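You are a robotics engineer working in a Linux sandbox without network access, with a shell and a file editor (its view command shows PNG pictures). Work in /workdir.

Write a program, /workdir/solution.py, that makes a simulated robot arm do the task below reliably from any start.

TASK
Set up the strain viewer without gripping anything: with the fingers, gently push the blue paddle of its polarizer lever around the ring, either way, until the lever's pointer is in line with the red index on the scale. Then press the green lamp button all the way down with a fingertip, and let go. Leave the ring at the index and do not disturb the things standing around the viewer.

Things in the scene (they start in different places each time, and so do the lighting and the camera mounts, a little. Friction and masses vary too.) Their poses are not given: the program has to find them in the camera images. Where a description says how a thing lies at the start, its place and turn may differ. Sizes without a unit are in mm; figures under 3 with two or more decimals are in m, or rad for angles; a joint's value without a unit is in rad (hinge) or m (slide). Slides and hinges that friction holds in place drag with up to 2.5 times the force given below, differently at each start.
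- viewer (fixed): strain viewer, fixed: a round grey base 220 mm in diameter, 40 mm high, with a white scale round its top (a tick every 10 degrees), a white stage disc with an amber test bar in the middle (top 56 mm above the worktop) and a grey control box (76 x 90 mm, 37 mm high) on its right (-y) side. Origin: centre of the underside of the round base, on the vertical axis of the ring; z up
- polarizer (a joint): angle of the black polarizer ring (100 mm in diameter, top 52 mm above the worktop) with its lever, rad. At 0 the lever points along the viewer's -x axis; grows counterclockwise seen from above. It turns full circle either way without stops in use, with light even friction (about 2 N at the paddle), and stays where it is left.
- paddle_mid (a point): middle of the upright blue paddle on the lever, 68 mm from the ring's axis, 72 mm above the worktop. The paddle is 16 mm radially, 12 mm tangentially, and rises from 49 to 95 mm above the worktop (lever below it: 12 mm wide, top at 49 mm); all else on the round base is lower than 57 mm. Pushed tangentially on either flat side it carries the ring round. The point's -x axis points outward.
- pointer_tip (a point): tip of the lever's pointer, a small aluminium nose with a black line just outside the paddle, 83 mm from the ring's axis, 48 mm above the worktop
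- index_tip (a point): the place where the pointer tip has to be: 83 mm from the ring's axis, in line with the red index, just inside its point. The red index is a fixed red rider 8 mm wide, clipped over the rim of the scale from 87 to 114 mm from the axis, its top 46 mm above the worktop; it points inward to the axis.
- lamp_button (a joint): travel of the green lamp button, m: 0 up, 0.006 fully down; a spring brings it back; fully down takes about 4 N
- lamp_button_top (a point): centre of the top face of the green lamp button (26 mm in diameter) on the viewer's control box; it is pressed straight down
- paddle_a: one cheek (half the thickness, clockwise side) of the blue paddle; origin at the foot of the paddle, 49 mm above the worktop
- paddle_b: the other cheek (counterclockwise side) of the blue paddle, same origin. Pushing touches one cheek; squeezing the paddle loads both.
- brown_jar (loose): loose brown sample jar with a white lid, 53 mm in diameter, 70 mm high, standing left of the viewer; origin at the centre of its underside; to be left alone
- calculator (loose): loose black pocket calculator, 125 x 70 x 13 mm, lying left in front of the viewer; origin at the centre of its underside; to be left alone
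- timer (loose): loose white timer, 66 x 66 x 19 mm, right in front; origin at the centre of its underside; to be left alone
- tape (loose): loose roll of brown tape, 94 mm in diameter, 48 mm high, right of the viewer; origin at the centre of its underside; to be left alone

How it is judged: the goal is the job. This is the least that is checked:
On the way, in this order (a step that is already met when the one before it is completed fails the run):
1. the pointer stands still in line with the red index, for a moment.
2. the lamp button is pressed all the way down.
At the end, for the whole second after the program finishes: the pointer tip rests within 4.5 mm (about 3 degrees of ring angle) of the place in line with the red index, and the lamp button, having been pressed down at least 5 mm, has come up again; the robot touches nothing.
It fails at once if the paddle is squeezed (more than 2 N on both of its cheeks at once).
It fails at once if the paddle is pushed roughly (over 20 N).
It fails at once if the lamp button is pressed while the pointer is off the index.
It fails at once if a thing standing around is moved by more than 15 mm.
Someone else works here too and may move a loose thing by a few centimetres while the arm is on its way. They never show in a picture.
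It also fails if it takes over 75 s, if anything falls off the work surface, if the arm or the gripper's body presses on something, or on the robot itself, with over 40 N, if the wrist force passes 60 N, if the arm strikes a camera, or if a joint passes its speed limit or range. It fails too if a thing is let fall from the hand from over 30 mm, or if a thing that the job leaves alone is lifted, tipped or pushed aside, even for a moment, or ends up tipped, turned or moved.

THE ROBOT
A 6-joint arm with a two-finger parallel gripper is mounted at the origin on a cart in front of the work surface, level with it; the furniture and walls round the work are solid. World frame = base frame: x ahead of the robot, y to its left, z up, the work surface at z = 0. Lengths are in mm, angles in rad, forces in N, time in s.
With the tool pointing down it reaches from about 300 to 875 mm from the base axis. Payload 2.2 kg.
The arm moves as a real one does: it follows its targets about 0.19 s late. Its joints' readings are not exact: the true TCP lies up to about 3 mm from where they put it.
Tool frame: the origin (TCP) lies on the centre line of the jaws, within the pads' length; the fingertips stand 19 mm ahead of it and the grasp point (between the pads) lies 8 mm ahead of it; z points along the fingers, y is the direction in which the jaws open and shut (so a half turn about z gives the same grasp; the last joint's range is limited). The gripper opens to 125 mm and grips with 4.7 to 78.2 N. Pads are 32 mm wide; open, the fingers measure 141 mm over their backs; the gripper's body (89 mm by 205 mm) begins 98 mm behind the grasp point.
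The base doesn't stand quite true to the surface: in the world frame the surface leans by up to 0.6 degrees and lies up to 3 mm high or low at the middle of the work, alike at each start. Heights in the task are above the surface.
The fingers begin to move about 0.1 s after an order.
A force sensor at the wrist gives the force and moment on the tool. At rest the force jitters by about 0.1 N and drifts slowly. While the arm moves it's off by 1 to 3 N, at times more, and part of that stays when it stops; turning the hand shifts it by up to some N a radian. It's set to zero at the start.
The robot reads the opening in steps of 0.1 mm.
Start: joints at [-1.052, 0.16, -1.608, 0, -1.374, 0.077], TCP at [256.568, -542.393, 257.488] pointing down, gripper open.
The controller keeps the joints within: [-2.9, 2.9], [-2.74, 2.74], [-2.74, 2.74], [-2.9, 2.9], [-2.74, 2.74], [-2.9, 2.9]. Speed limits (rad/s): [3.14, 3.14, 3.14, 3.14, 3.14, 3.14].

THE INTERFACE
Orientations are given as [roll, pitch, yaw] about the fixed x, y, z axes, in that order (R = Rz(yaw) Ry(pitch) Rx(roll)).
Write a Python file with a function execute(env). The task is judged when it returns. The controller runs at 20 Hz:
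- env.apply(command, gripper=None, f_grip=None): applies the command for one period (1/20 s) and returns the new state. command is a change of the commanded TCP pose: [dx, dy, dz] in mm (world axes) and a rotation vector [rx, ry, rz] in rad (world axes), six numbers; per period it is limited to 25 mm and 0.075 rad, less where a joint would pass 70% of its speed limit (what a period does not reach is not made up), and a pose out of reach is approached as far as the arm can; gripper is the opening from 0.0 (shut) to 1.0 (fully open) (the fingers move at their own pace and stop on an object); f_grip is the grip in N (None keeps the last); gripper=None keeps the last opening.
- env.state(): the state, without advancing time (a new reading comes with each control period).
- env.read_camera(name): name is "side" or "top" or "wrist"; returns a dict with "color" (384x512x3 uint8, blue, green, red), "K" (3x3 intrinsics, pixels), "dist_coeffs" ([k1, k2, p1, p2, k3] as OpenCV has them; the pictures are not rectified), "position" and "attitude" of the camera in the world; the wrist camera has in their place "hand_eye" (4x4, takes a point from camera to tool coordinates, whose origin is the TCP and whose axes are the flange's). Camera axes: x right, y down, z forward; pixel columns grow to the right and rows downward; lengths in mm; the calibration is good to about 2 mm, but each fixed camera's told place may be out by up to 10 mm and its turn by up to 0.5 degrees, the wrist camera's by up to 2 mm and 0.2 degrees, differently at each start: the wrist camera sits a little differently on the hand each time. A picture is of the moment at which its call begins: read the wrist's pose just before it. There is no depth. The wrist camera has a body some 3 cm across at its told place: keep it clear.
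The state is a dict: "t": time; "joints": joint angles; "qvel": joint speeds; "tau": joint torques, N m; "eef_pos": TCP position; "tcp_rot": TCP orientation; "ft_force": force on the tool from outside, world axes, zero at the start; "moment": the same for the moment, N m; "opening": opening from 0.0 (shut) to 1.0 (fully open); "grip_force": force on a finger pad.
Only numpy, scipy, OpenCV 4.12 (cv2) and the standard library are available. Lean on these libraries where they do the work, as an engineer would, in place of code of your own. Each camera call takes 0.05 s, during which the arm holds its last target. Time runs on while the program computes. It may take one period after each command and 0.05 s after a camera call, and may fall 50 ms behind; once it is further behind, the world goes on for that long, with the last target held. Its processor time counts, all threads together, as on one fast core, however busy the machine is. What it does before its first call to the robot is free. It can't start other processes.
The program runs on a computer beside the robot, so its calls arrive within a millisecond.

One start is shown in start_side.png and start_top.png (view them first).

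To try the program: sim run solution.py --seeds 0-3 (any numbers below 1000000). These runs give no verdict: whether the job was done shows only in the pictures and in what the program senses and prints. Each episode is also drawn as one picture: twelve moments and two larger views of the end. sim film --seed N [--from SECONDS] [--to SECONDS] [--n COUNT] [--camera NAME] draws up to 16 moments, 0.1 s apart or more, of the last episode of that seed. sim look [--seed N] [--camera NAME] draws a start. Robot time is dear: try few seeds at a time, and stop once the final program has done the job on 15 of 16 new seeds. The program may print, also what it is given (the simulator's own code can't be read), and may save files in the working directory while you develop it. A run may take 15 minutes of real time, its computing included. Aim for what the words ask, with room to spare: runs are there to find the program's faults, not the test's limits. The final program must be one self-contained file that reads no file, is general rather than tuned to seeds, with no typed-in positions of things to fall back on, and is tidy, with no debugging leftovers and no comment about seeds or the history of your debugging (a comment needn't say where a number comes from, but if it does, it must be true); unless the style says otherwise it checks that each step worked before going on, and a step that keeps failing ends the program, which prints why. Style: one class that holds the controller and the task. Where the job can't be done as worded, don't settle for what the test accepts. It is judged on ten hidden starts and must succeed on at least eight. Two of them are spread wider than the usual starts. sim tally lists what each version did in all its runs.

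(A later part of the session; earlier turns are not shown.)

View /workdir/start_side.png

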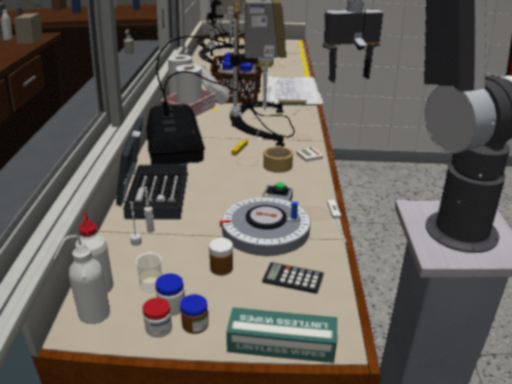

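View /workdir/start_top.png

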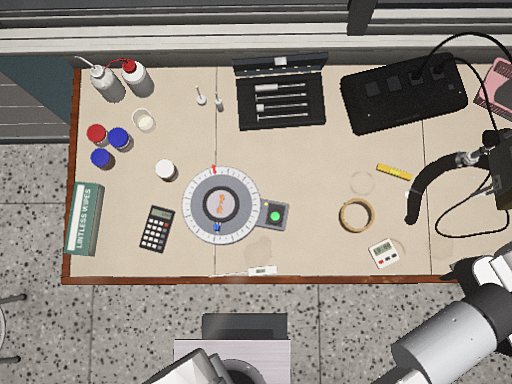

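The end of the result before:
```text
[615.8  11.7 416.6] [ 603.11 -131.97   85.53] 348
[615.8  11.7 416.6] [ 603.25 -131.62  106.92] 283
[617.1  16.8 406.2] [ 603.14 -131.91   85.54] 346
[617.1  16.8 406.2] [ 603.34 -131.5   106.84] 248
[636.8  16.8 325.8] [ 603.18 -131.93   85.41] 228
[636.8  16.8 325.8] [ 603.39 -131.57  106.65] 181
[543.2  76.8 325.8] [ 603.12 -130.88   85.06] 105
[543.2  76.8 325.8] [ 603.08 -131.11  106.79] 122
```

```bash
cd /workdir; cat > solution.py <<'E'
"""Set up the strain viewer: push the lever to the red index, then press the lamp button.

The top camera finds the viewer. The wrist camera, held over the ring's axis where
parallax does not change angles, measures the paddle and the index. The shut fingers
push the paddle along its circle, first to a little short of the index, then by what a
new picture shows to be left. Lengths are in mm, angles in rad, forces in N.
"""
from collections import deque, namedtuple

import cv2
import numpy as np
from scipy.optimize import least_squares
from scipy.spatial.transform import Rotation

# The viewer: radii from the ring's axis, heights above the worktop.
STAGE_R, RING_R, SCALE_INNER_R, SCALE_OUTER_R, SCALE_Z = 38.0, 50.0, 85.0, 107.0, 40.0
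PADDLE_R, PADDLE_Z, PADDLE_HALF = 68.0, 72.0, 6.0
INDEX_Z = 45.0
BUTTON_Z, BUTTON_DIAMETER, BUTTON_TRAVEL = 47.0, 26.0, 6.0

# The robot.
PERIOD = 0.05
TIP_AHEAD = 19.0                     # fingertips ahead of the TCP
FINGERS_HALF = 9.5                   # half the thickness of the shut fingers at the paddle
WRIST_RANGE = 2.65                   # hand turn either way that the last joint allows
REACH_MID, REACH_HALF = np.array([600.0, 0.0]), 500.0   # area searched for the viewer

# The motions; heights are those of the fingertips, speeds are means over a move.
LOOK_Z, CLEAR_Z, PUSH_Z = 305.0, 120.0, 70.0
LOOK_SHIFT = 15.0                    # camera off the axis, to have the whole scale in view
TRAVEL_SPEED, TURN_SPEED, DESCENT_SPEED, PUSH_SPEED, PRESS_SPEED = 220.0, 0.85, 50.0, 30.0, 4.0
RUN_UP = np.radians(12)              # gap behind the paddle at which the fingers come down
STOP_SHORT = np.radians(7)           # margin of a stroke whose contact is not calibrated
BACK_OFF = np.radians(5)
FINE_RANGE = np.radians(20)
TOLERANCE = np.radians(0.8)
BUMP_FORCE, STOP_FORCE = 10.0, 9.0
MAX_STROKES, MAX_TRIES = 6, 3

View = namedtuple("View", "axis paddle index button")


class TaskError(Exception):
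    """A step keeps failing."""


def wrap(angle):
    return (angle + np.pi) % (2 * np.pi) - np.pi


def turned(vector, angle):
    c, s = np.cos(angle), np.sin(angle)
    return np.array([c * vector[0] - s * vector[1], s * vector[0] + c * vector[1]])


def bearing(vector):
    return np.arctan2(vector[1], vector[0])


class StrainViewerTask:
    """Poses are arrays [x, y, height of the fingertips, yaw], the hand pointing down."""

    def __init__(self, env):
        self.env = env
        state = env.state()
        self.pose = np.r_[state["eef_pos"] - [0, 0, TIP_AHEAD], state["tcp_rot"][2]]
        self.camera_offset = None    # wrist camera beside the TCP, at yaw 0
        self.axis = None             # ring's axis, the centre of every stroke
        self.mid_yaw = None          # yaw in the middle of the last joint's range

    # ------------------------------------------------------------------ motion

    def step_to(self, pose):
        change = pose - self.pose
        self.pose = pose
        return self.env.apply(np.r_[change[:3], 0.0, 0.0, change[3]], gripper=0.0, f_grip=20.0)

    def hold(self, seconds):
        """Stand still and return the mean force over the later half of the time."""
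        forces = [self.step_to(self.pose)["ft_force"] for _ in range(round(seconds / PERIOD))]
        return np.mean(forces[len(forces) // 2:], axis=0)

    def follow(self, path, seconds, guarded=False):
        """Run along path(0..1) with a smooth start and stop; return the share covered.

        A guarded move stops at a sudden force. The sensor's zero shifts as the hand
        turns, so the force is compared with that of a second before.
        """
        recent = deque([self.env.state()["ft_force"]], maxlen=round(1.0 / PERIOD))
        phases = np.linspace(0, np.pi, int(np.ceil(seconds / PERIOD)) + 1)[1:]
        for share in (1 - np.cos(phases)) / 2:
            force = self.step_to(path(share))["ft_force"]
            if guarded and np.linalg.norm(force - recent[0]) > BUMP_FORCE:
                return share
            recent.append(force)
        return 1.0

    def move(self, goal, speed=TRAVEL_SPEED, guarded=False):
        """Move in a straight line; return whether the goal was reached."""
        start, change = self.pose, goal - self.pose
        seconds = max(0.5, np.linalg.norm(change[:3]) / speed, abs(change[3]) / TURN_SPEED)
        return self.follow(lambda share: start + share * change, seconds, guarded) == 1.0

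    def move_to_height(self, z, speed=TRAVEL_SPEED, guarded=False):
        return self.move(np.r_[self.pose[:2], z, self.pose[3]], speed, guarded)

    def arrive(self, goal):
        """Move through free space, come to rest and make up what the arm fell short."""
        for _ in range(MAX_TRIES):
            self.move(goal)
            self.hold(0.45)
            state = self.env.state()
            reached = np.r_[state["eef_pos"] - [0, 0, TIP_AHEAD],
                            goal[3] + wrap(state["tcp_rot"][2] - goal[3])]
            if np.linalg.norm(reached[:3] - goal[:3]) < 2.5 and abs(reached[3] - goal[3]) < 0.03:
                return
            self.pose = reached
        raise TaskError(f"the arm does not reach the pose {goal.round(2)}")

    # ------------------------------------------------------------------ vision

    def picture(self, name):
        """Take a picture, with the camera's place and turn in the world."""
        state = self.env.state()
        shot = dict(self.env.read_camera(name))
        if name == "wrist":
            hand = Rotation.from_euler("xyz", state["tcp_rot"]).as_matrix()
            shot["position"] = state["eef_pos"] + hand @ shot["hand_eye"][:3, 3]
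            shot["rotation"] = hand @ shot["hand_eye"][:3, :3]
        else:
            shot["rotation"] = Rotation.from_euler("xyz", shot["attitude"]).as_matrix()
        return shot

    @staticmethod
    def plan(shot, z, mid, half, pitch):
        """Map a picture onto the level plane at height z.

        Pixel (column, row) of the result shows the point mid - half + pitch * (column, row).
        """
        size = round(2 * half / pitch) + 1
        focal = (shot["position"][2] - z) / pitch
        cx, cy = (shot["position"][:2] - mid + half) / pitch
        maps = cv2.initUndistortRectifyMap(
            shot["K"], shot["dist_coeffs"], np.diag([1.0, 1.0, -1.0]) @ shot["rotation"],
            np.array([[focal, 0, cx], [0, focal, cy], [0, 0, 1]]), (size, size), cv2.CV_32FC1)
        return cv2.remap(shot["color"].astype(np.float32), *maps, cv2.INTER_LINEAR)

    def match_viewer(self, shot, mid, half):
        """Rough axis, from the viewer's pattern of light and dark rings; None if not seen."""
        pitch = 2.5
        offsets = pitch * np.arange(-42, 43)
        radius = np.hypot(*np.meshgrid(offsets, offsets))
        template = np.select([radius < STAGE_R, radius < RING_R, radius < SCALE_INNER_R,
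                              radius < SCALE_OUTER_R], [0.7, 0.1, 0.45, 1.0], 0.7)
        grey = cv2.cvtColor(self.plan(shot, SCALE_Z, mid, half, pitch), cv2.COLOR_BGR2GRAY)
        scores = cv2.matchTemplate(grey.astype(np.uint8), (255 * template).astype(np.uint8),
                                   cv2.TM_CCOEFF_NORMED)
        _, best, _, corner = cv2.minMaxLoc(scores)
        return mid - half + pitch * np.array(corner) + offsets[-1] if best > 0.55 else None

    def fit_axis(self, shot, rough):
        """Exact axis, as the centre of the white scale's inner edge; None if not seen."""
        pitch, half, rays = 0.5, 100.0, 180
        grey = cv2.cvtColor(self.plan(shot, SCALE_Z, rough, half, pitch), cv2.COLOR_BGR2GRAY)
        size = half / pitch
        polar = cv2.warpPolar(cv2.GaussianBlur(grey, (0, 0), 1.5), (int(size), rays),
                              (size, size), size, cv2.INTER_LINEAR)
        first, last = int((SCALE_INNER_R - 8) / pitch), int((SCALE_INNER_R + 8) / pitch)
        radii = pitch * (first + np.gradient(polar, axis=1)[:, first:last].argmax(axis=1))
        edge = rough + turned([radii, 0.0], np.arange(rays) * 2 * np.pi / rays).T
        fit = least_squares(lambda c: np.linalg.norm(edge - c[:2], axis=1) - c[2],
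                            np.r_[rough, SCALE_INNER_R], loss="cauchy", f_scale=0.5)
        good = np.mean(np.abs(fit.fun) < 1.0) > 0.6 and abs(fit.x[2] - SCALE_INNER_R) < 4.0
        return fit.x[:2] if good else None

    def find_patch(self, shot, axis, channel, z, radii, areas):
        """Centre of the most vivid blue (0), green (1) or red (2) patch at height z.

        It has to lie between the given radii from the axis and have an area (mm^2)
        between the given limits. None if there is no such patch.
        """
        pitch, half = 0.5, radii[1]
        image = cv2.GaussianBlur(self.plan(shot, z, axis, half, pitch), (0, 0), 1.0)
        others = np.maximum(image[..., channel - 1], image[..., channel - 2])
        offsets = pitch * np.arange(len(image), dtype=np.float32) - half
        x, y = np.meshgrid(offsets, offsets)
        radius = cv2.magnitude(x, y)
        vivid = (image[..., channel] - others) * ((radius > radii[0]) & (radius < radii[1]))
        _, peak, _, (column, row) = cv2.minMaxLoc(vivid)
        if peak < 25:
            return None
        _, labels = cv2.connectedComponents((vivid > 0.35 * peak).astype(np.uint8))
        patch = labels == labels[row, column]
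        if not areas[0] < patch.sum() * pitch ** 2 < areas[1]:
            return None
        return axis + [x[patch].mean(), y[patch].mean()]

    def locate_viewer(self):
        for _ in range(MAX_TRIES):
            axis = self.match_viewer(self.picture("top"), REACH_MID, REACH_HALF)
            if axis is not None:
                return axis
        raise TaskError("the top camera does not show the viewer")

    def look(self, axis):
        """Measure the viewer from above its axis, with the hand turned as it is."""
        for _ in range(MAX_TRIES + 1):
            yaw = self.pose[3]
            place = axis + turned([LOOK_SHIFT, 0.0] - self.camera_offset, yaw)
            self.arrive(np.r_[place, LOOK_Z, yaw])
            shot = self.picture("wrist")
            rough = self.match_viewer(shot, axis, 160.0)
            seen = None if rough is None else self.fit_axis(shot, rough)
            if seen is None:
                continue
            if np.linalg.norm(seen - axis) > 10.0:
                axis = seen
                continue
            paddle = self.find_patch(shot, seen, 0, PADDLE_Z, (50.0, 88.0), (120, 600))
            index = self.find_patch(shot, seen, 2, INDEX_Z, (85.0, 108.0), (80, 300))
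            button = self.find_patch(shot, seen, 1, BUTTON_Z, (115.0, 200.0), (350, 900))
            if paddle is not None and index is not None:
                return View(seen, bearing(paddle - seen), bearing(index - seen), button)
        raise TaskError("the wrist camera does not show the scale, the paddle and the index")

    # ------------------------------------------------------------------ the task

    def survey(self):
        """Find the viewer and take the first close look at it."""
        rough = self.locate_viewer()
        self.camera_offset = self.picture("wrist")["hand_eye"][:2, 3] * [1, -1]
        yaw = bearing(rough)
        self.move(np.r_[rough + turned([LOOK_SHIFT, 0.0] - self.camera_offset, yaw), LOOK_Z, yaw])
        for _ in range(MAX_TRIES):
            view = self.look(rough)
            if view.button is not None:
                self.axis = view.axis
                self.mid_yaw = yaw + self.env.state()["joints"][5]
                return view
        raise TaskError("the wrist camera does not show the lamp button")

    def hand_turn(self, first, last):
        """Yaw to add to the lever's angle so that the wrist can follow it from first to last.

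        The fingers push alike after a half turn. None if no choice stays in range.
        """
        turns = [turn for turn in np.pi * np.arange(-4, 5)
                 if max(abs(angle + turn - self.mid_yaw) for angle in (first, last)) < WRIST_RANGE]
        return min(turns, key=lambda turn: abs(first + turn - self.pose[3]), default=None)

    def stroke(self, start, end, turn):
        """Come down behind the lever at start, push it to end and lift off.

        Returns whether the stroke ran to its end without a bump.
        """
        direction = np.sign(end - start)
        start -= direction * RUN_UP

        def pushing(angle, z=PUSH_Z):
            contact = turned([PADDLE_R, -direction * (PADDLE_HALF + FINGERS_HALF)], angle)
            return np.r_[self.axis + contact, z, angle + turn]

        self.arrive(pushing(start, CLEAR_Z))
        share = 0.0
        if self.move(pushing(start), DESCENT_SPEED, guarded=True):
            seconds = max(1.5, abs(end - start) * PADDLE_R / PUSH_SPEED)
            share = self.follow(lambda s: pushing(start + s * (end - start)), seconds, guarded=True)
            if share == 1.0:
                self.hold(0.4)
            self.move(pushing(start + share * (end - start) - direction * BACK_OFF))
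        self.move_to_height(CLEAR_Z, 2 * DESCENT_SPEED)
        return share == 1.0

    def align(self, view):
        """Push the lever until a picture shows it in line with the index."""
        lead = None      # how far the last stroke left the lever past the angle pushed to
        for _ in range(MAX_STROKES):
            error = wrap(view.index - view.paddle)
            if abs(error) < TOLERANCE:
                return
            direction = np.sign(error)
            if lead is not None and abs(error) < FINE_RANGE:
                start, travel = view.paddle - lead, error
            else:
                start, travel = view.paddle, direction * max(abs(error) - STOP_SHORT, TOLERANCE)
            first = start - direction * RUN_UP
            turn = self.hand_turn(first, start + error + direction * STOP_SHORT)
            if turn is None:
                travel = error / 2
                turn = self.hand_turn(first, start + travel)
            completed = self.stroke(start, start + travel, turn)
            view = self.look(self.axis)
            lead = wrap(view.paddle - start - travel) if completed else None
            print(f"lever {np.degrees(wrap(view.paddle - view.index)):+.1f} degrees from the index")
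        if abs(wrap(view.index - view.paddle)) >= TOLERANCE:
            raise TaskError("the lever does not come to rest at the index")

    def press(self, button):
        """Press the button until it meets its stop, and let go."""
        self.arrive(np.r_[button, CLEAR_Z, self.pose[3]])
        self.move_to_height(BUTTON_Z + 15.0, DESCENT_SPEED, guarded=True)
        zero = self.hold(0.6)[2]
        while self.pose[2] > BUTTON_Z - 18.0:
            if self.step_to(self.pose - [0, 0, PRESS_SPEED * PERIOD, 0])["ft_force"][2] - zero > STOP_FORCE:
                break
        self.hold(0.5)
        for _ in range(50):
            self.step_to(self.pose + [0, 0, PRESS_SPEED * PERIOD, 0])
        self.move_to_height(CLEAR_Z, DESCENT_SPEED)

    def run(self):
        view = self.survey()
        self.align(view)
        self.press(view.button)
        view = self.look(self.axis)
        print(f"lever {np.degrees(wrap(view.paddle - view.index)):+.1f} degrees from the index")


def execute(env):
    try:
        StrainViewerTask(env).run()
    except TaskError as error:
        print(f"stopped: {error}")
E
cat > tail.py <<'E'

# ---- development harness
import pickle, os
class Rec:
    def __init__(s,env): s.e=env; s.st=[]; s.pics=[]
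    def state(s): return s.e.state()
    def apply(s,*a,**k):
        r=s.e.apply(*a,**k); s.st.append((r,s.task.pose.copy())); return r
    def read_camera(s,n):
        st=s.e.state(); c=s.e.read_camera(n); s.pics.append((n,st,c)); return c
def execute(env):
    np.set_printoptions(precision=2,suppress=True,linewidth=200)
    rec=Rec(env); t=StrainViewerTask(rec); rec.task=t
    ol=t.look; views=[]
    def look(a):
        v=ol(a); views.append(v); print('  t=%.1f'%env.state()['t'],v.axis,np.degrees([v.paddle,v.index]),v.button,'yaw %.2f'%t.pose[3]); return v
    t.look=look
    os_=t.stroke
    def stroke(a,b,c):
        r=os_(a,b,c); print('  stroke',np.degrees([a,b,c]),r); return r
    t.stroke=stroke
    try:
        t.run()
        print('END t=%.1f'%env.state()['t'])
        if env.state()['t']<66:
            v=views[-1]; yaw=t.hand_turn(v.index,v.index)+v.index
            t.arrive(np.r_[v.axis+turned([92,0],v.index)-turned(t.camera_offset,yaw),125,yaw]); t.picture('wrist')
    except TaskError as e: print('stopped',e)
    finally:
        pickle.dump((rec.st,rec.pics,[tuple(v) for v in views]),open('d/run_%d.pkl'%len(os.listdir('d')),'wb'))
E
cat solution.py tail.py > dev.py; sim run dev.py --seeds 1; ls d
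```

```text
seed 1: ran (48.03 s, 0.78 s of it while the program computed)
  peaks (forces smoothed over 0.04 s; joint_speed as a share of its limit): {'wrist_N': 11.77, 'joint_speed': 0.42}
  printed:
      t=5.9 [ 602.07 -131.98] [-176.45   22.89] [ 574.26 -284.6 ] yaw -0.19
      stroke [-176.45 -256.78  180.  ] True
      t=14.8 [ 602.64 -132.  ] [104.35  22.88] None yaw -1.25
    lever +81.5 degrees from the index
      stroke [104.35  29.88   0.  ] True
      t=26.6 [ 601.83 -132.45] [31.54 22.97] [ 574.04 -285.23] yaw 0.61
    lever +8.6 degrees from the index
      stroke [29.88 21.32  0.  ] True
      t=33.5 [ 601.87 -132.32] [22.98 22.96] [ 574.13 -285.14] yaw 0.46
    lever +0.0 degrees from the index
      t=45.3 [ 601.86 -132.32] [22.98 22.95] [ 574.09 -285.1 ] yaw 0.46
    lever +0.0 degrees from the index
    END t=45.3
seed 1 drawn, picture: /workdir/pics/film_3_1.png
1 run
p.pkl
run_1.pkl
```

```bash
cd /workdir; cat > show.py <<'E'
import pickle,sys,cv2,numpy as np
np.set_printoptions(precision=2,suppress=True,linewidth=200)
st,pics,views=pickle.load(open(sys.argv[1],'rb'))
W=[c['color'] for n,s,c in pics if n=='wrist'][1:]
W=(W+[W[0]*0]*6)[:6] if len(W)<=6 else W[-6:]
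cv2.imwrite('m.png',np.vstack([np.hstack(W[:3]),np.hstack(W[3:])]))
for s,p in st:
    if p[2]<62.5: print('%.2f'%s['t'],'%.2f %.2f'%(p[2],s['eef_pos'][2]-19),s['ft_force'])
E
python3 show.py d/run_1.pkl; python3 -c "import matplotlib"
```

View /workdir/m.png

View /workdir/pics/film_3_1.png

```text
36.10 62.25 67.46 [ 0.15  5.34 -0.81]
36.15 62.00 65.66 [ 0.38  5.67 -1.02]
36.20 62.00 64.29 [ 0.01  5.51 -0.69]
36.25 62.00 63.38 [ 0.15  5.64 -0.52]
36.30 62.00 62.87 [ 0.31  5.58 -0.34]
36.35 62.00 62.65 [ 0.52  5.3  -0.19]
36.40 62.00 62.57 [ 0.56  5.25 -0.03]
36.45 62.00 62.53 [0.4  5.35 0.08]
36.50 62.00 62.47 [ 0.6   5.5  -0.18]
36.55 62.00 62.39 [ 0.43  5.51 -0.29]
36.60 62.00 62.31 [ 0.44  5.3  -0.16]
36.65 62.00 62.22 [ 0.58  5.51 -0.21]
36.70 62.00 62.18 [0.46 5.36 0.03]
36.75 62.00 62.14 [ 0.6   5.3  -0.03]
36.80 61.80 62.11 [ 0.4   5.34 -0.2 ]
36.85 61.60 62.09 [ 0.68  5.42 -0.17]
36.90 61.40 62.01 [ 0.42  5.19 -0.17]
36.95 61.20 61.89 [ 0.6   5.12 -0.04]
37.00 61.00 61.71 [0.5  5.13 0.06]
37.05 60.80 61.49 [ 0.41  5.19 -0.02]
37.10 60.60 61.27 [ 0.64  5.39 -0.01]
37.15 60.40 61.07 [ 0.82  5.41 -0.26]
37.20 60.20 60.88 [ 0.83  5.41 -0.33]
37.25 60.00 60.67 [ 0.58  5.5  -0.09]
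37.30 59.80 60.48 [ 0.66  5.43 -0.29]
37.35 59.60 60.30 [ 0.74  5.5  -0.17]
37.40 59.40 60.09 [ 0.87  5.8  -0.04]
37.45 59.20 59.89 [ 0.76  5.45 -0.07]
37.50 59.00 59.70 [ 0.81  5.71 -0.16]
37.55 58.80 59.49 [ 0.71  5.57 -0.19]
37.60 58.60 59.30 [ 0.79  5.68 -0.11]
37.65 58.40 59.11 [ 0.85  5.47 -0.25]
37.70 58.20 58.94 [0.49 5.63 0.67]
37.75 58.00 58.92 [0.36 5.61 0.69]
37.80 57.80 58.75 [0.34 5.86 1.05]
37.85 57.60 58.50 [0.15 5.62 1.01]
37.90 57.40 58.29 [0.15 5.84 1.17]
37.95 57.20 58.07 [-0.04  5.98  1.38]
38.00 57.00 57.85 [0.19 5.95 1.27]
38.05 56.80 57.65 [0.25 6.   1.44]
38.10 56.60 57.44 [0.07 5.88 1.44]
38.15 56.40 57.24 [0.19 6.09 1.72]
38.20 56.20 57.03 [0.48 5.97 1.52]
38.25 56.00 56.82 [0.51 5.76 1.84]
38.30 55.80 56.62 [0.2  5.71 1.93]
38.35 55.60 56.43 [0.49 5.56 2.16]
38.40 55.40 56.22 [0.22 5.58 2.04]
38.45 55.20 56.03 [0.16 5.92 2.26]
38.50 55.00 55.83 [0.24 5.65 2.24]
38.55 54.80 55.63 [0.29 5.98 2.11]
38.60 54.60 55.43 [0.06 5.88 2.36]
38.65 54.40 55.22 [0.24 6.07 2.49]
38.70 54.20 55.03 [-0.04  5.88  2.89]
38.75 54.00 54.83 [0.17 5.86 2.98]
38.80 53.80 54.63 [0.23 5.79 3.22]
38.85 53.60 54.43 [0.25 5.69 2.98]
38.90 53.40 54.22 [-0.31  5.86  2.69]
38.95 53.20 54.02 [-0.25  6.06  3.16]
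39.00 53.00 53.83 [-0.19  6.1   3.37]
39.05 52.80 53.63 [-0.27  6.04  3.04]
39.10 52.60 53.42 [-0.16  6.25  3.83]
39.15 52.40 53.23 [-0.29  6.03  3.67]
39.20 52.20 53.03 [-0.54  6.14  3.73]
39.25 52.00 52.89 [-0.35  6.37  5.17]
39.30 51.80 52.89 [-0.9   6.46  5.97]
39.35 51.60 52.87 [-1.01  6.69  6.56]
39.40 51.40 52.84 [-1.3   6.85  7.48]
39.45 51.20 52.82 [-1.58  7.03  8.21]
39.50 51.00 52.80 [-1.82  6.97  9.06]
39.55 51.00 52.78 [-1.88  7.34 10.03]
39.60 51.00 52.76 [-2.12  7.1  10.55]
39.65 51.00 52.75 [-2.03  7.4  10.94]
39.70 51.00 52.74 [-2.13  7.64 11.28]
39.75 51.00 52.75 [-2.37  7.43 11.33]
39.80 51.00 52.74 [-2.35  7.67 11.51]
39.85 51.00 52.74 [-2.24  7.6  11.34]
39.90 51.00 52.74 [-2.46  7.49 11.43]
39.95 51.00 52.74 [-2.36  7.44 11.36]
40.00 51.00 52.74 [-2.43  7.72 11.42]
40.05 51.20 52.74 [-2.42  7.59 11.53]
40.10 51.40 52.74 [-2.42  7.42 11.56]
40.15 51.60 52.73 [-2.39  7.53 11.52]
40.20 51.80 52.73 [-2.35  7.63 11.41]
40.25 52.00 52.74 [-2.27  7.58 11.57]
40.30 52.20 52.74 [-2.39  7.49 11.34]
40.35 52.40 52.74 [-2.41  7.43 11.49]
40.40 52.60 52.74 [-2.4   7.36 11.51]
40.45 52.80 52.73 [-2.58  7.61 11.39]
40.50 53.00 52.75 [-2.33  7.53 11.59]
40.55 53.20 52.73 [-2.34  7.58 11.51]
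40.60 53.40 52.75 [-2.25  7.53 10.82]
40.65 53.60 52.78 [-2.36  7.37 10.14]
40.70 53.80 52.80 [-1.8   7.12  9.04]
40.75 54.00 52.82 [-1.69  7.    8.35]
40.80 54.20 52.84 [-1.39  6.85  7.6 ]
40.85 54.40 52.85 [-1.23  6.71  6.71]
40.90 54.60 52.87 [-0.84  6.69  5.98]
40.95 54.80 52.90 [-0.8   6.11  5.36]
41.00 55.00 52.93 [-0.28  6.32  4.54]
41.05 55.20 52.96 [0.04 6.04 3.6 ]
41.10 55.40 53.19 [0.24 5.76 3.59]
41.15 55.60 53.61 [0.58 5.52 3.55]
41.20 55.80 53.98 [0.9  5.27 3.33]
41.25 56.00 54.29 [1.07 5.42 3.11]
41.30 56.20 54.62 [1.4  5.35 3.2 ]
41.35 56.40 54.89 [1.57 5.39 3.34]
41.40 56.60 55.15 [1.18 4.97 2.84]
41.45 56.80 55.51 [1.25 4.81 3.18]
41.50 57.00 55.84 [1.61 4.84 2.53]
41.55 57.20 56.12 [1.25 4.93 2.58]
41.60 57.40 56.36 [1.68 4.99 2.01]
41.65 57.60 56.60 [1.27 5.08 1.64]
41.70 57.80 56.85 [1.33 5.13 1.93]
41.75 58.00 57.07 [1.45 4.83 2.  ]
41.80 58.20 57.29 [1.5  4.83 1.91]
41.85 58.40 57.51 [1.48 4.78 1.52]
41.90 58.60 57.72 [1.61 4.81 1.49]
41.95 58.80 57.92 [1.6  4.84 1.45]
42.00 59.00 58.14 [1.74 4.97 1.44]
42.05 59.20 58.34 [1.87 4.99 1.13]
42.10 59.40 58.55 [1.69 4.75 1.16]
42.15 59.60 58.75 [1.53 5.01 1.28]
42.20 59.80 58.88 [1.37 4.79 0.95]
42.25 60.00 59.03 [1.48 4.96 0.39]
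42.30 60.20 58.95 [1.3  5.05 0.26]
42.35 60.40 59.11 [0.96 5.43 0.09]
42.40 60.60 59.16 [ 0.32  5.5  -0.1 ]
42.45 60.80 59.32 [ 0.54  5.63 -0.24]
42.50 61.00 59.70 [ 0.86  4.95 -0.28]
42.55 61.25 60.16 [ 0.81  5.82 -0.21]
42.60 62.01 60.52 [ 0.55  5.58 -0.23]
Traceback (most recent call last):
  File "<string>", line 1, in <module>
    import matplotlib
ModuleNotFoundError: No module named 'matplotlib'
```

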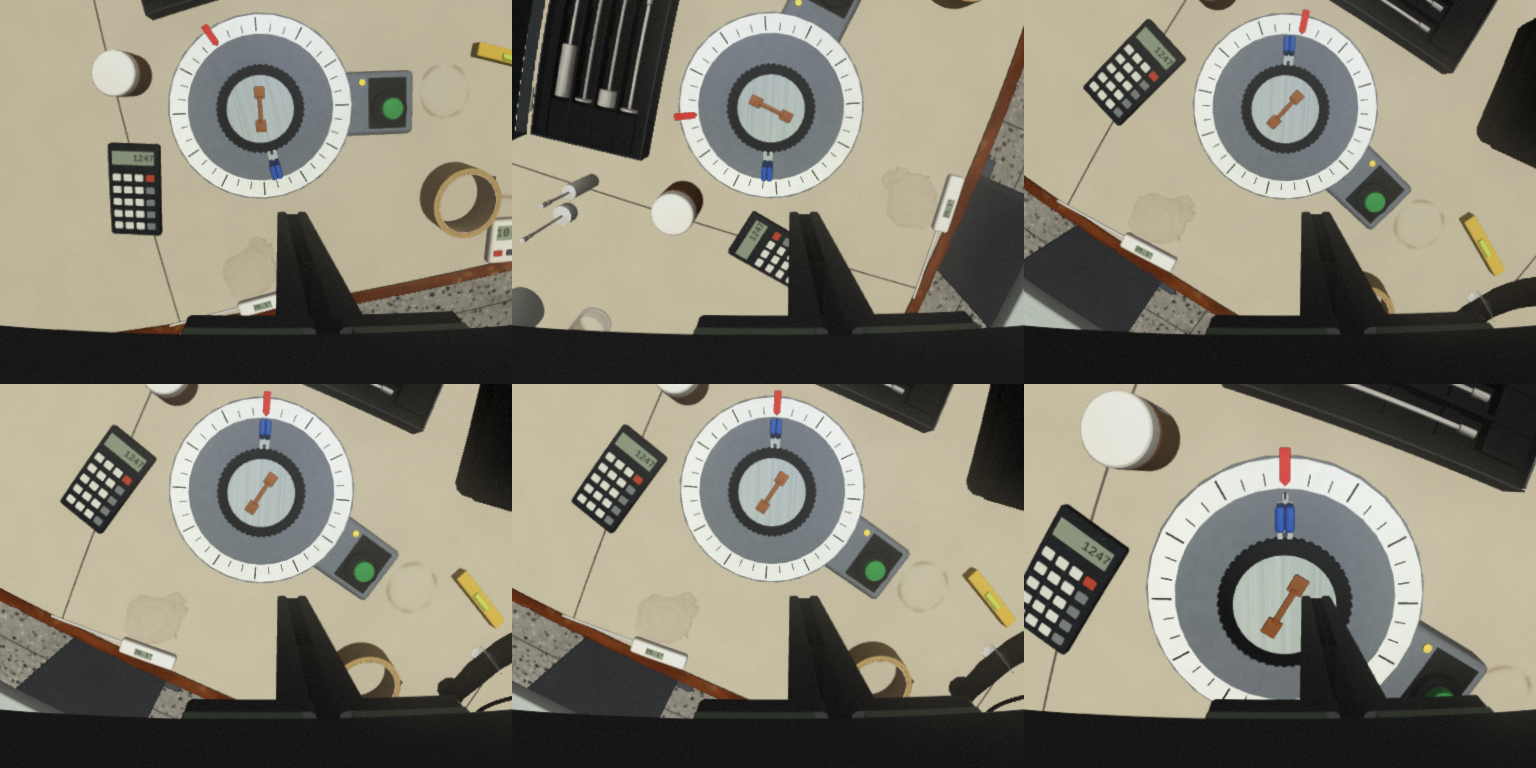

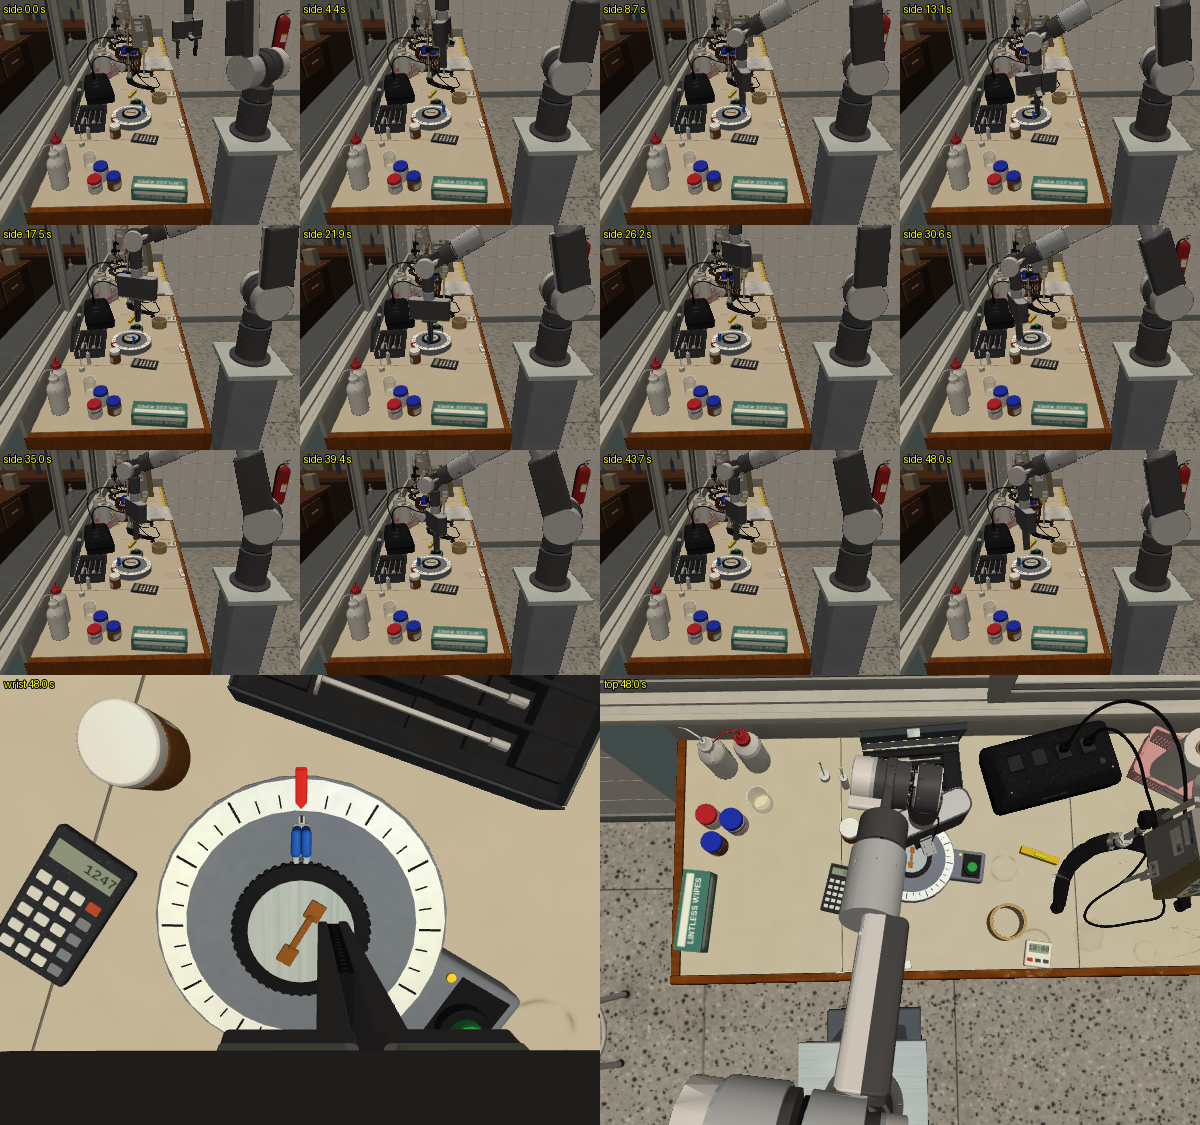

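```bash
cd /workdir; python3 - <<'E'
s=open('solution.py').read()
def rep(a,b):
    global s
    assert s.count(a)==1,a
    s=s.replace(a,b)
rep("BUTTON_Z, BUTTON_DIAMETER, BUTTON_TRAVEL = 47.0, 26.0, 6.0","BUTTON_Z, BUTTON_TRAVEL = 58.0, 6.0")
rep("BUMP_FORCE, STOP_FORCE = 10.0, 9.0\nMAX_STROKES, MAX_TRIES = 6, 3",
"""PRESS_MARGIN = 11.0                  # height searched either side of the button's top
TOUCH_FORCE, STOP_FORCE, BUMP_FORCE = 0.5, 9.0, 10.0
MAX_STROKES, MAX_PRESSES, MAX_TRIES = 6, 2, 3""")
rep('''View = namedtuple("View", "axis paddle index button")''','''# Axis and button are points [x, y]; paddle and index are bearings from the axis.
View = namedtuple("View", "axis paddle index button")''')
a=s.index("    def locate_viewer"); b=s.index("            place = axis +")
s=s[:a]+'''    def find_button(self, shot, axis):
        return self.find_patch(shot, axis, 1, BUTTON_Z, (115.0, 200.0), (350, 900))

    def locate_viewer(self):
        """Rough axis and button from the top camera."""
        for _ in range(MAX_TRIES):
            shot = self.picture("top")
            axis = self.match_viewer(shot, REACH_MID, REACH_HALF)
            button = None if axis is None else self.find_button(shot, axis)
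            if button is not None:
                return axis, button
        raise TaskError("the top camera does not show the viewer")

    def look(self, axis, yaw):
        """Measure the viewer from above its axis. The button may be out of view (None)."""
        for _ in range(MAX_TRIES + 1):
'''+s[b:]
rep('''            button = self.find_patch(shot, seen, 1, BUTTON_Z, (115.0, 200.0), (350, 900))
            if paddle is not None and index is not None:
                return View(seen, bearing(paddle - seen), bearing(index - seen), button)
''','''            if paddle is not None and index is not None:
                return View(seen, bearing(paddle - seen), bearing(index - seen),
                            self.find_button(shot, seen))
''')
a=s.index("    def survey"); b=s.index("    def hand_turn")
s=s[:a]+'''    def survey(self):
        """Find the viewer and take a close look, with the button to the picture's right."""
        axis, button = self.locate_viewer()
        self.camera_offset = self.picture("wrist")["hand_eye"][:2, 3] * [1, -1]
        yaw = wrap(bearing(button - axis) + np.pi / 2)
        for _ in range(MAX_TRIES):
            view = self.look(axis, yaw)
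            if view.button is not None:
                self.axis = view.axis
                self.mid_yaw = (yaw + self.env.state()["joints"][5]
                                + bearing(view.axis) - bearing(self.pose))
                return view
        raise TaskError("the wrist camera does not show the lamp button")

'''+s[b:]
rep('''            view = self.look(self.axis)
            lead =''','''            view = self.look(self.axis, self.pose[3])
            lead =''')
a=s.index("    def press("); b=s.index("def execute")
s=s[:a]+'''    def press(self, button):
        """Press the button and let go.

        Returns whether it gave way by its travel, met its stop and sprang back.
        """
        self.arrive(np.r_[button, CLEAR_Z, self.pose[3]])
        pressed = False
        if self.move_to_height(BUTTON_Z + PRESS_MARGIN, DESCENT_SPEED, guarded=True):
            zero = self.hold(0.7)[2]
            top, force = self.pose[2], 0.0
            while force < STOP_FORCE and self.pose[2] > BUTTON_Z - BUTTON_TRAVEL - PRESS_MARGIN:
                state = self.step_to(self.pose - [0.0, 0.0, PRESS_SPEED * PERIOD, 0.0])
                height, force = state["eef_pos"][2] - TIP_AHEAD, state["ft_force"][2] - zero
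                if force < TOUCH_FORCE:
                    top = height
            self.hold(0.3)
            self.move_to_height(height + BUTTON_TRAVEL / 2)
            spring = self.hold(0.5)[2] - zero
            print(f"button gave {top - height:.1f} mm, held {force:.1f} N, "
                  f"came back with {spring:.1f} N")
            pressed = (force >= STOP_FORCE and top - height > BUTTON_TRAVEL - 1.0
                       and spring > TOUCH_FORCE)
        self.move_to_height(CLEAR_Z, DESCENT_SPEED)
        return pressed

    def run(self):
        first_view = self.survey()
        self.align(first_view)
        for _ in range(MAX_PRESSES):
            pressed = self.press(first_view.button)
            view = self.look(self.axis, self.pose[3])
            if abs(wrap(view.index - view.paddle)) > 2 * TOLERANCE:
                raise TaskError("the lever has left the index")
            if pressed:
                print("done: the lever is at the index and the lamp button was pressed")
                return
        raise TaskError("the lamp button does not go all the way down and come back")


'''+s[b:]
open('solution.py','w').write(s)
t=open('tail.py').read().replace("def look(a):","def look(a,y):").replace("ol(a)","ol(a,y)")
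open('tail.py','w').write(t)
E
cat solution.py tail.py > dev.py; sim run dev.py --seeds 2-5; ls d
```

```text
seed 2: ran (34.35 s)
  peaks (forces smoothed over 0.04 s; joint_speed as a share of its limit): {'wrist_N': 13.15, 'joint_speed': 0.25}
  printed:
      t=5.0 [555.54 -77.71] [ 152.66 -142.33] [ 497.55 -216.58] yaw -0.41
      stroke [ 152.66  210.67 -180.  ] True
      t=13.0 [557.33 -78.32] [-149.9  -142.41] [ 499.37 -216.97] yaw 0.45
    lever -7.5 degrees from the index
      stroke [-149.33 -141.85  180.  ] True
      t=19.6 [557.6  -78.29] [-142.89 -142.43] [ 499.61 -216.92] yaw 0.58
    lever -0.5 degrees from the index
    button gave 6.4 mm, held 9.9 N, came back with 2.7 N
      t=31.6 [557.6  -78.29] [-142.91 -142.45] [ 499.64 -216.96] yaw 0.58
    done: the lever is at the index and the lamp button was pressed
    END t=31.6
seed 3: ran (33.75 s, 0.15 s of it while the program computed)
  peaks (forces smoothed over 0.04 s; joint_speed as a share of its limit): {'wrist_N': 12.89, 'joint_speed': 0.25}
  printed:
      t=3.9 [555.55 -99.35] [-179.52  -98.82] [ 534.78 -249.13] yaw -0.15
      stroke [-179.52 -105.82  180.  ] True
      t=12.4 [556.17 -98.42] [-105.38  -98.91] None yaw 1.21
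    lever -6.5 degrees from the index
      stroke [-105.82  -99.35  180.  ] True
      t=19.1 [556.16 -98.34] [-98.92 -98.92] [ 533.18 -247.49] yaw 1.32
    lever +0.0 degrees from the index
    button gave 6.3 mm, held 9.9 N, came back with 2.5 N
      t=31.0 [556.13 -98.31] [-98.91 -98.9 ] [ 533.36 -247.51] yaw 1.32
    done: the lever is at the index and the lamp button was pressed
    END t=31.0
seed 4: ran (35.38 s, 0.48 s of it while the program computed)
  peaks (forces smoothed over 0.04 s; joint_speed as a share of its limit): {'wrist_N': 13.11, 'joint_speed': 0.25}
  printed:
      t=5.2 [545.83 -86.17] [ 164.94 -114.48] [ 476.21 -219.72] yaw -0.50
      stroke [ 164.94  238.52 -180.  ] True
      t=13.9 [546.73 -84.91] [-121.11 -114.52] None yaw 0.93
    lever -6.6 degrees from the index
      stroke [-121.48 -114.88  180.  ] True
      t=20.6 [546.68 -84.79] [-114.27 -114.51] [ 477.06 -218.23] yaw 1.05
    lever +0.2 degrees from the index
    button gave 6.3 mm, held 9.6 N, came back with 2.2 N
      t=32.6 [546.66 -84.78] [-114.27 -114.48] [ 477.04 -218.19] yaw 1.05
    done: the lever is at the index and the lamp button was pressed
    END t=32.6
seed 5: ran (34.21 s, 0.56 s of it while the program computed)
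  peaks (forces smoothed over 0.04 s; joint_speed as a share of its limit): {'wrist_N': 12.72, 'joint_speed': 0.25}
  printed:
      t=4.4 [503.37 -16.84] [ 158.58 -133.09] [ 475.42 -164.91] yaw -0.20
      stroke [ 158.58  219.91 -180.  ] True
      t=12.6 [504.43 -14.91] [-138.18 -133.12] [ 476.45 -162.94] yaw 0.61
    lever -5.1 degrees from the index
      stroke [-140.09 -135.03  180.  ] True
      t=19.3 [504.46 -14.62] [-133.26 -133.12] [ 476.48 -162.66] yaw 0.70
    lever -0.1 degrees from the index
    button gave 6.4 mm, held 9.3 N, came back with 2.6 N
      t=31.5 [504.41 -14.66] [-133.29 -133.11] [ 476.46 -162.64] yaw 0.70
    done: the lever is at the index and the lamp button was pressed
    END t=31.5
seed 2 drawn, picture: /workdir/pics/film_7_2.png
seed 3 drawn, picture: /workdir/pics/film_7_3.png
seed 4 drawn, picture: /workdir/pics/film_7_4.png
seed 5 drawn, picture: /workdir/pics/film_7_5.png
4 run
p.pkl
run_1.pkl
run_2.pkl
run_3.pkl
run_4.pkl
run_5.pkl
```

```bash
cd /workdir; cat > chk.py <<'E'
import pickle,sys,cv2,numpy as np,solution as S
np.set_printoptions(precision=2,suppress=True,linewidth=200)
class Env:
    def state(s): return s.s
    def read_camera(s,n): return s.c
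e=Env(); crops=[]
rng=np.random.default_rng(0)
mm=cv2.minMaxLoc; seen=[]
def spy(a): r=mm(a); seen.append(r[1]); return r
cv2.minMaxLoc=spy
for f in sys.argv[1:]:
    st,pics,views=pickle.load(open(f,'rb'))
    F=np.array([s['ft_force'] for s,p in st]); P=np.array([p for s,p in st])
    m=np.abs(P[:,2]-70)<1e-6; idx=np.where(m)[0]; idx=idx[idx>20]
    print(f,'max 1-s force change at push height %.1f'%np.linalg.norm(F[idx]-F[idx-20],axis=1).max(),'max|q6| %.2f'%max(abs(s['joints'][5]) for s,p in st), 'min tip z in push %.1f'%min(st[i][0]['eef_pos'][2]-19 for i in idx))
    e.s=pics[0][1]; t=S.StrainViewerTask(e)
    for name,gain,gam in [('as is',[1,1,1],1),('dark',[.5,.5,.5],1),('bright',[1.45]*3,1),('warm',[.75,1,1.15],1),('cold',[1.2,1,.8],1)]:
        def shot(k):
            n,e.s,c=pics[k]; e.c=dict(c); e.c['color']=np.clip(c['color']*np.array(gain)+(rng.normal(0,3,c['color'].shape) if name!='as is' else 0),0,255).astype('u1'); return t.picture(n)
        seen.clear(); sh=shot(0); a=t.match_viewer(sh,S.REACH_MID,S.REACH_HALF); b=t.find_button(sh,a)
        sh=shot(-2); r=t.match_viewer(sh,views[0][0],160.); ax=t.fit_axis(sh,r)
        p=t.find_patch(sh,ax,0,72,(50,88),(120,600)); i=t.find_patch(sh,ax,2,45,(85,108),(80,300))
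        print('   ',name,a,b,ax,None if p is None or i is None else '%.2f r %.1f %.1f'%(np.degrees(S.wrap(S.bearing(p-ax)-S.bearing(i-ax))),np.linalg.norm(p-ax),np.linalg.norm(i-ax)),np.array(seen))
    n,e.s,e.c=pics[-1]; sh=t.picture(n); v=views[-1]; mid=v[0]+S.turned([85,0],v[2])
    im=t.plan(sh,47,mid,30,.15).clip(0,255).astype('u1'); M=cv2.getRotationMatrix2D((200,200),np.degrees(v[2])+90,1); crops.append(cv2.warpAffine(im,M,(401,401))[:,100:300])
crops+= [crops[0]*0]*(-len(crops)%8 if len(crops)>8 else 0)
cv2.imwrite('m.png',np.vstack([np.hstack(crops[i:i+8]) for i in range(0,len(crops),8)]))
E
python3 chk.py d/run_[1-5].pkl
```

View /workdir/m.png

```bash
cd /workdir; sim film --seed 4 --from 6 --to 12 --n 12 --camera wrist
```

```text
d/run_1.pkl max 1-s force change at push height 6.8 max|q6| 2.09 min tip z in push 68.6
    as is [ 595.  -117.5] [ 567.42 -266.45] [ 601.86 -132.32] 0.03 r 70.6 98.3 [  0.9   86.15   0.86  78.27 135.1 ]
    dark [ 595.  -117.5] [ 567.39 -266.37] [ 601.87 -132.3 ] 0.05 r 70.4 98.3 [ 0.9  48.24  0.86 43.26 71.44]
    bright [ 597.5 -117.5] [ 567.42 -266.5 ] [ 601.86 -132.31] 0.02 r 70.5 98.4 [  0.82 127.91   0.74 107.93 146.22]
    warm [ 595.  -117.5] [ 567.31 -266.4 ] [ 601.86 -132.32] 0.09 r 70.5 98.1 [  0.9   96.33   0.85  36.5  171.24]
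    cold [ 595.  -117.5] [ 567.48 -266.47] [ 601.86 -132.33] 0.00 r 70.7 98.6 [  0.9   71.79   0.85 117.55  87.22]
d/run_2.pkl max 1-s force change at push height 4.6 max|q6| 1.80 min tip z in push 68.6
    as is [ 557.5 -105. ] [ 534.94 -255.02] [556.13 -98.31] -0.01 r 70.7 98.3 [  0.9   87.46   0.89  78.41 141.74]
    dark [ 557.5 -105. ] [ 535.08 -254.89] [556.15 -98.36] -0.11 r 70.6 98.2 [ 0.89 49.48  0.88 42.62 73.23]
    bright [ 557.5 -105. ] [ 534.96 -255.  ] [556.18 -98.33] -0.06 r 70.7 98.3 [  0.77 119.53   0.79 114.42 193.44]
    warm [ 557.5 -105. ] [ 534.98 -255.05] [556.15 -98.32] 0.03 r 70.4 98.1 [  0.89 101.06   0.88  41.22 173.08]
    cold [ 557.5 -105. ] [ 534.88 -254.95] [556.16 -98.29] -0.00 r 71.1 98.5 [  0.89  72.6    0.88 111.53 103.37]
d/run_3.pkl max 1-s force change at push height 5.8 max|q6| 1.07 min tip z in push 69.1
    as is [502.5 -12.5] [ 472.   -161.43] [504.41 -14.66] -0.18 r 70.6 98.0 [  0.9  101.18   0.77 109.95 159.82]
    dark [502.5 -12.5] [ 472.1 -161.4] [504.4  -14.65] -0.13 r 70.7 97.9 [ 0.9  56.36  0.77 60.56 83.32]
    bright [502.5 -12.5] [ 472.38 -161.39] [504.41 -14.65] -0.12 r 68.6 98.0 [  0.85 108.14   0.62 116.65 130.02]
    warm [502.5 -12.5] [ 472.02 -161.42] [504.44 -14.65] -0.14 r 69.8 97.8 [  0.9  118.73   0.76  58.62 170.72]
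    cold [502.5 -12.5] [ 471.98 -161.4 ] [504.42 -14.62] -0.14 r 70.7 98.3 [  0.9   80.36   0.77 144.96 106.2 ]
d/run_4.pkl max 1-s force change at push height 6.8 max|q6| 0.98 min tip z in push 69.0
    as is [567.5 -72.5] [ 506.49 -211.59] [557.6  -78.29] -0.46 r 69.0 98.0 [  0.85  85.01   0.78  95.27 142.28]
    dark [567.5 -72.5] [ 506.47 -211.65] [557.6  -78.31] -0.48 r 69.3 98.1 [ 0.85 50.5   0.78 52.65 75.91]
    bright [567.5 -72.5] [ 506.53 -211.62] [557.6  -78.26] -0.48 r 69.0 98.0 [  0.73 121.8    0.67 138.05 204.53]
    warm [567.5 -72.5] [ 506.53 -211.62] [557.6  -78.28] -0.40 r 69.0 97.9 [  0.85  97.18   0.79  53.63 171.86]
    cold [567.5 -72.5] [ 506.4  -211.64] [557.6  -78.27] -0.56 r 69.0 98.3 [  0.85  68.32   0.78 133.27 105.07]
d/run_5.pkl max 1-s force change at push height 7.4 max|q6| 1.52 min tip z in push 69.1
    as is [540.  -77.5] [ 466.59 -210.46] [546.66 -84.78] 0.22 r 70.5 98.0 [  0.83  94.23   0.74 102.05 162.54]
    dark [540.  -77.5] [ 466.6 -210.4] [546.67 -84.78] 0.24 r 70.6 97.9 [ 0.83 51.69  0.74 53.81 84.55]
    bright [540.  -77.5] [ 466.55 -210.53] [546.72 -84.7 ] 0.23 r 70.2 97.9 [  0.79 115.85   0.65 119.25 149.82]
    warm [540.  -77.5] [ 466.64 -210.5 ] [546.69 -84.77] 0.16 r 70.3 97.8 [  0.83 108.99   0.74  51.9  184.41]
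    cold [540.  -77.5] [ 466.54 -210.43] [546.69 -84.77] 0.22 r 70.7 98.2 [  0.83  77.12   0.74 140.   107.8 ]
```

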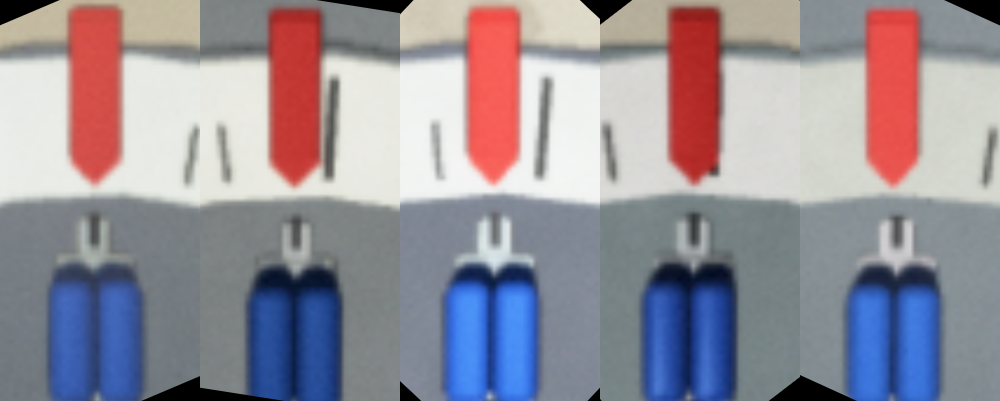

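```text
picture: /workdir/pics/part_0_4.png
```

View /workdir/pics/part_0_4.png

```bash
cd /workdir; python3 -c "
import pickle,numpy as np,solution as S
np.set_printoptions(precision=1,suppress=True,linewidth=200)
st,pics,views=pickle.load(open('d/run_5.pkl','rb'))
for s,p in st[130:235:2]:
    f=s['ft_force']; print('%.1f'%s['t'],p[2].round(1),np.degrees(p[3]).round(1),S.turned(f,-p[3]),f[2].round(1))
"
```

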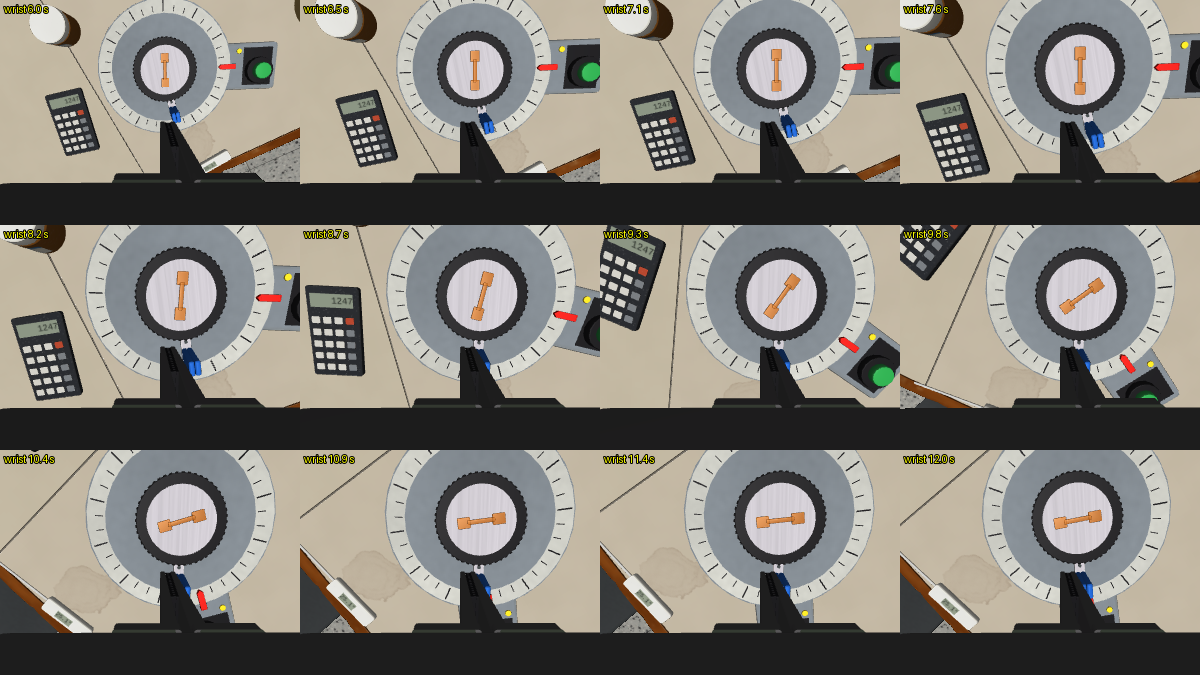

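```text
7.0 102.7 -27.1 [2.7 0.6] 0.1
7.1 95.0 -27.1 [ 1.7 -0.5] -0.5
7.2 87.3 -27.1 [ 2.1 -0.5] -0.5
7.3 80.3 -27.1 [2.5 0.2] 0.2
7.4 74.8 -27.1 [ 1.9 -0.4] -0.4
7.5 71.2 -27.1 [ 1.3 -0.4] -0.0
7.6 70.0 -27.1 [ 1.2 -0.6] -0.1
7.7 70.0 -26.9 [1.8 0.1] -0.3
7.8 70.0 -26.3 [2.2 0.2] -0.5
7.9 70.0 -25.4 [2.2 0.5] -0.4
8.0 70.0 -24.2 [1.2 0.9] -0.6
8.1 70.0 -22.6 [ 1.7 -0.8] -1.1
8.2 70.0 -20.6 [ 2.2 -1. ] -0.4
8.3 70.0 -18.4 [1.9 0.1] 0.0
8.4 70.0 -15.9 [ 0.8 -0. ] -0.7
8.5 70.0 -13.1 [1.1 0.2] -0.5
8.6 70.0 -10.1 [ 1.7 -1.4] -1.2
8.7 70.0 -6.8 [3.1 3.4] -0.6
8.8 70.0 -3.3 [2.7 3.2] 0.4
8.9 70.0 0.3 [3.  3.3] 0.7
9.0 70.0 4.0 [2.9 2.5] 0.4
9.1 70.0 7.9 [2.5 1.8] 2.7
9.2 70.0 11.8 [1.8 2.6] 2.1
9.3 70.0 15.7 [4.4 1.5] 1.8
9.4 70.0 19.7 [5.2 1.6] 2.7
9.5 70.0 23.6 [5.5 1.2] 3.0
9.6 70.0 27.4 [4.3 1. ] 4.3
9.7 70.0 31.2 [4.7 0.2] 3.0
9.8 70.0 34.8 [ 4.3 -0.5] 3.1
9.9 70.0 38.3 [2.8 0.4] 3.6
10.0 70.0 41.5 [3.6 0.4] 3.7
10.1 70.0 44.6 [3.4 0.6] 2.2
10.2 70.0 47.4 [5.  0.7] 2.9
10.3 70.0 49.9 [4.1 0. ] 2.6
10.4 70.0 52.1 [4.8 0. ] 1.6
10.5 70.0 54.0 [ 3.8 -0.1] 2.1
10.6 70.0 55.6 [ 3.9 -0.3] 1.7
10.7 70.0 56.9 [ 3.8 -0.6] 2.5
10.8 70.0 57.8 [ 4.1 -0.8] 1.8
10.9 70.0 58.3 [ 4.5 -0.1] 1.3
11.0 70.0 58.5 [ 5.8 -0.4] -0.1
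11.1 70.0 58.5 [ 5.6 -0.7] -0.7
11.2 70.0 58.5 [ 5.7 -0.5] -1.8
11.3 70.0 58.5 [ 5.6 -0.1] -1.9
11.4 70.0 58.5 [5.4 0. ] -2.3
11.5 70.0 58.0 [ 5.3 -0.3] -2.4
11.6 70.0 56.8 [5.4 0.1] -2.5
11.7 70.0 55.2 [5.  0.1] -3.1
11.8 70.0 54.0 [ 3.7 -2.4] -1.4
11.9 70.0 53.5 [ 2.6 -3. ] 0.6
12.0 74.8 53.5 [ 3.2 -3.8] -0.1
12.1 87.3 53.5 [ 3.5 -4.1] -0.8
12.2 102.7 53.5 [ 3.3 -2.6] -1.5
```

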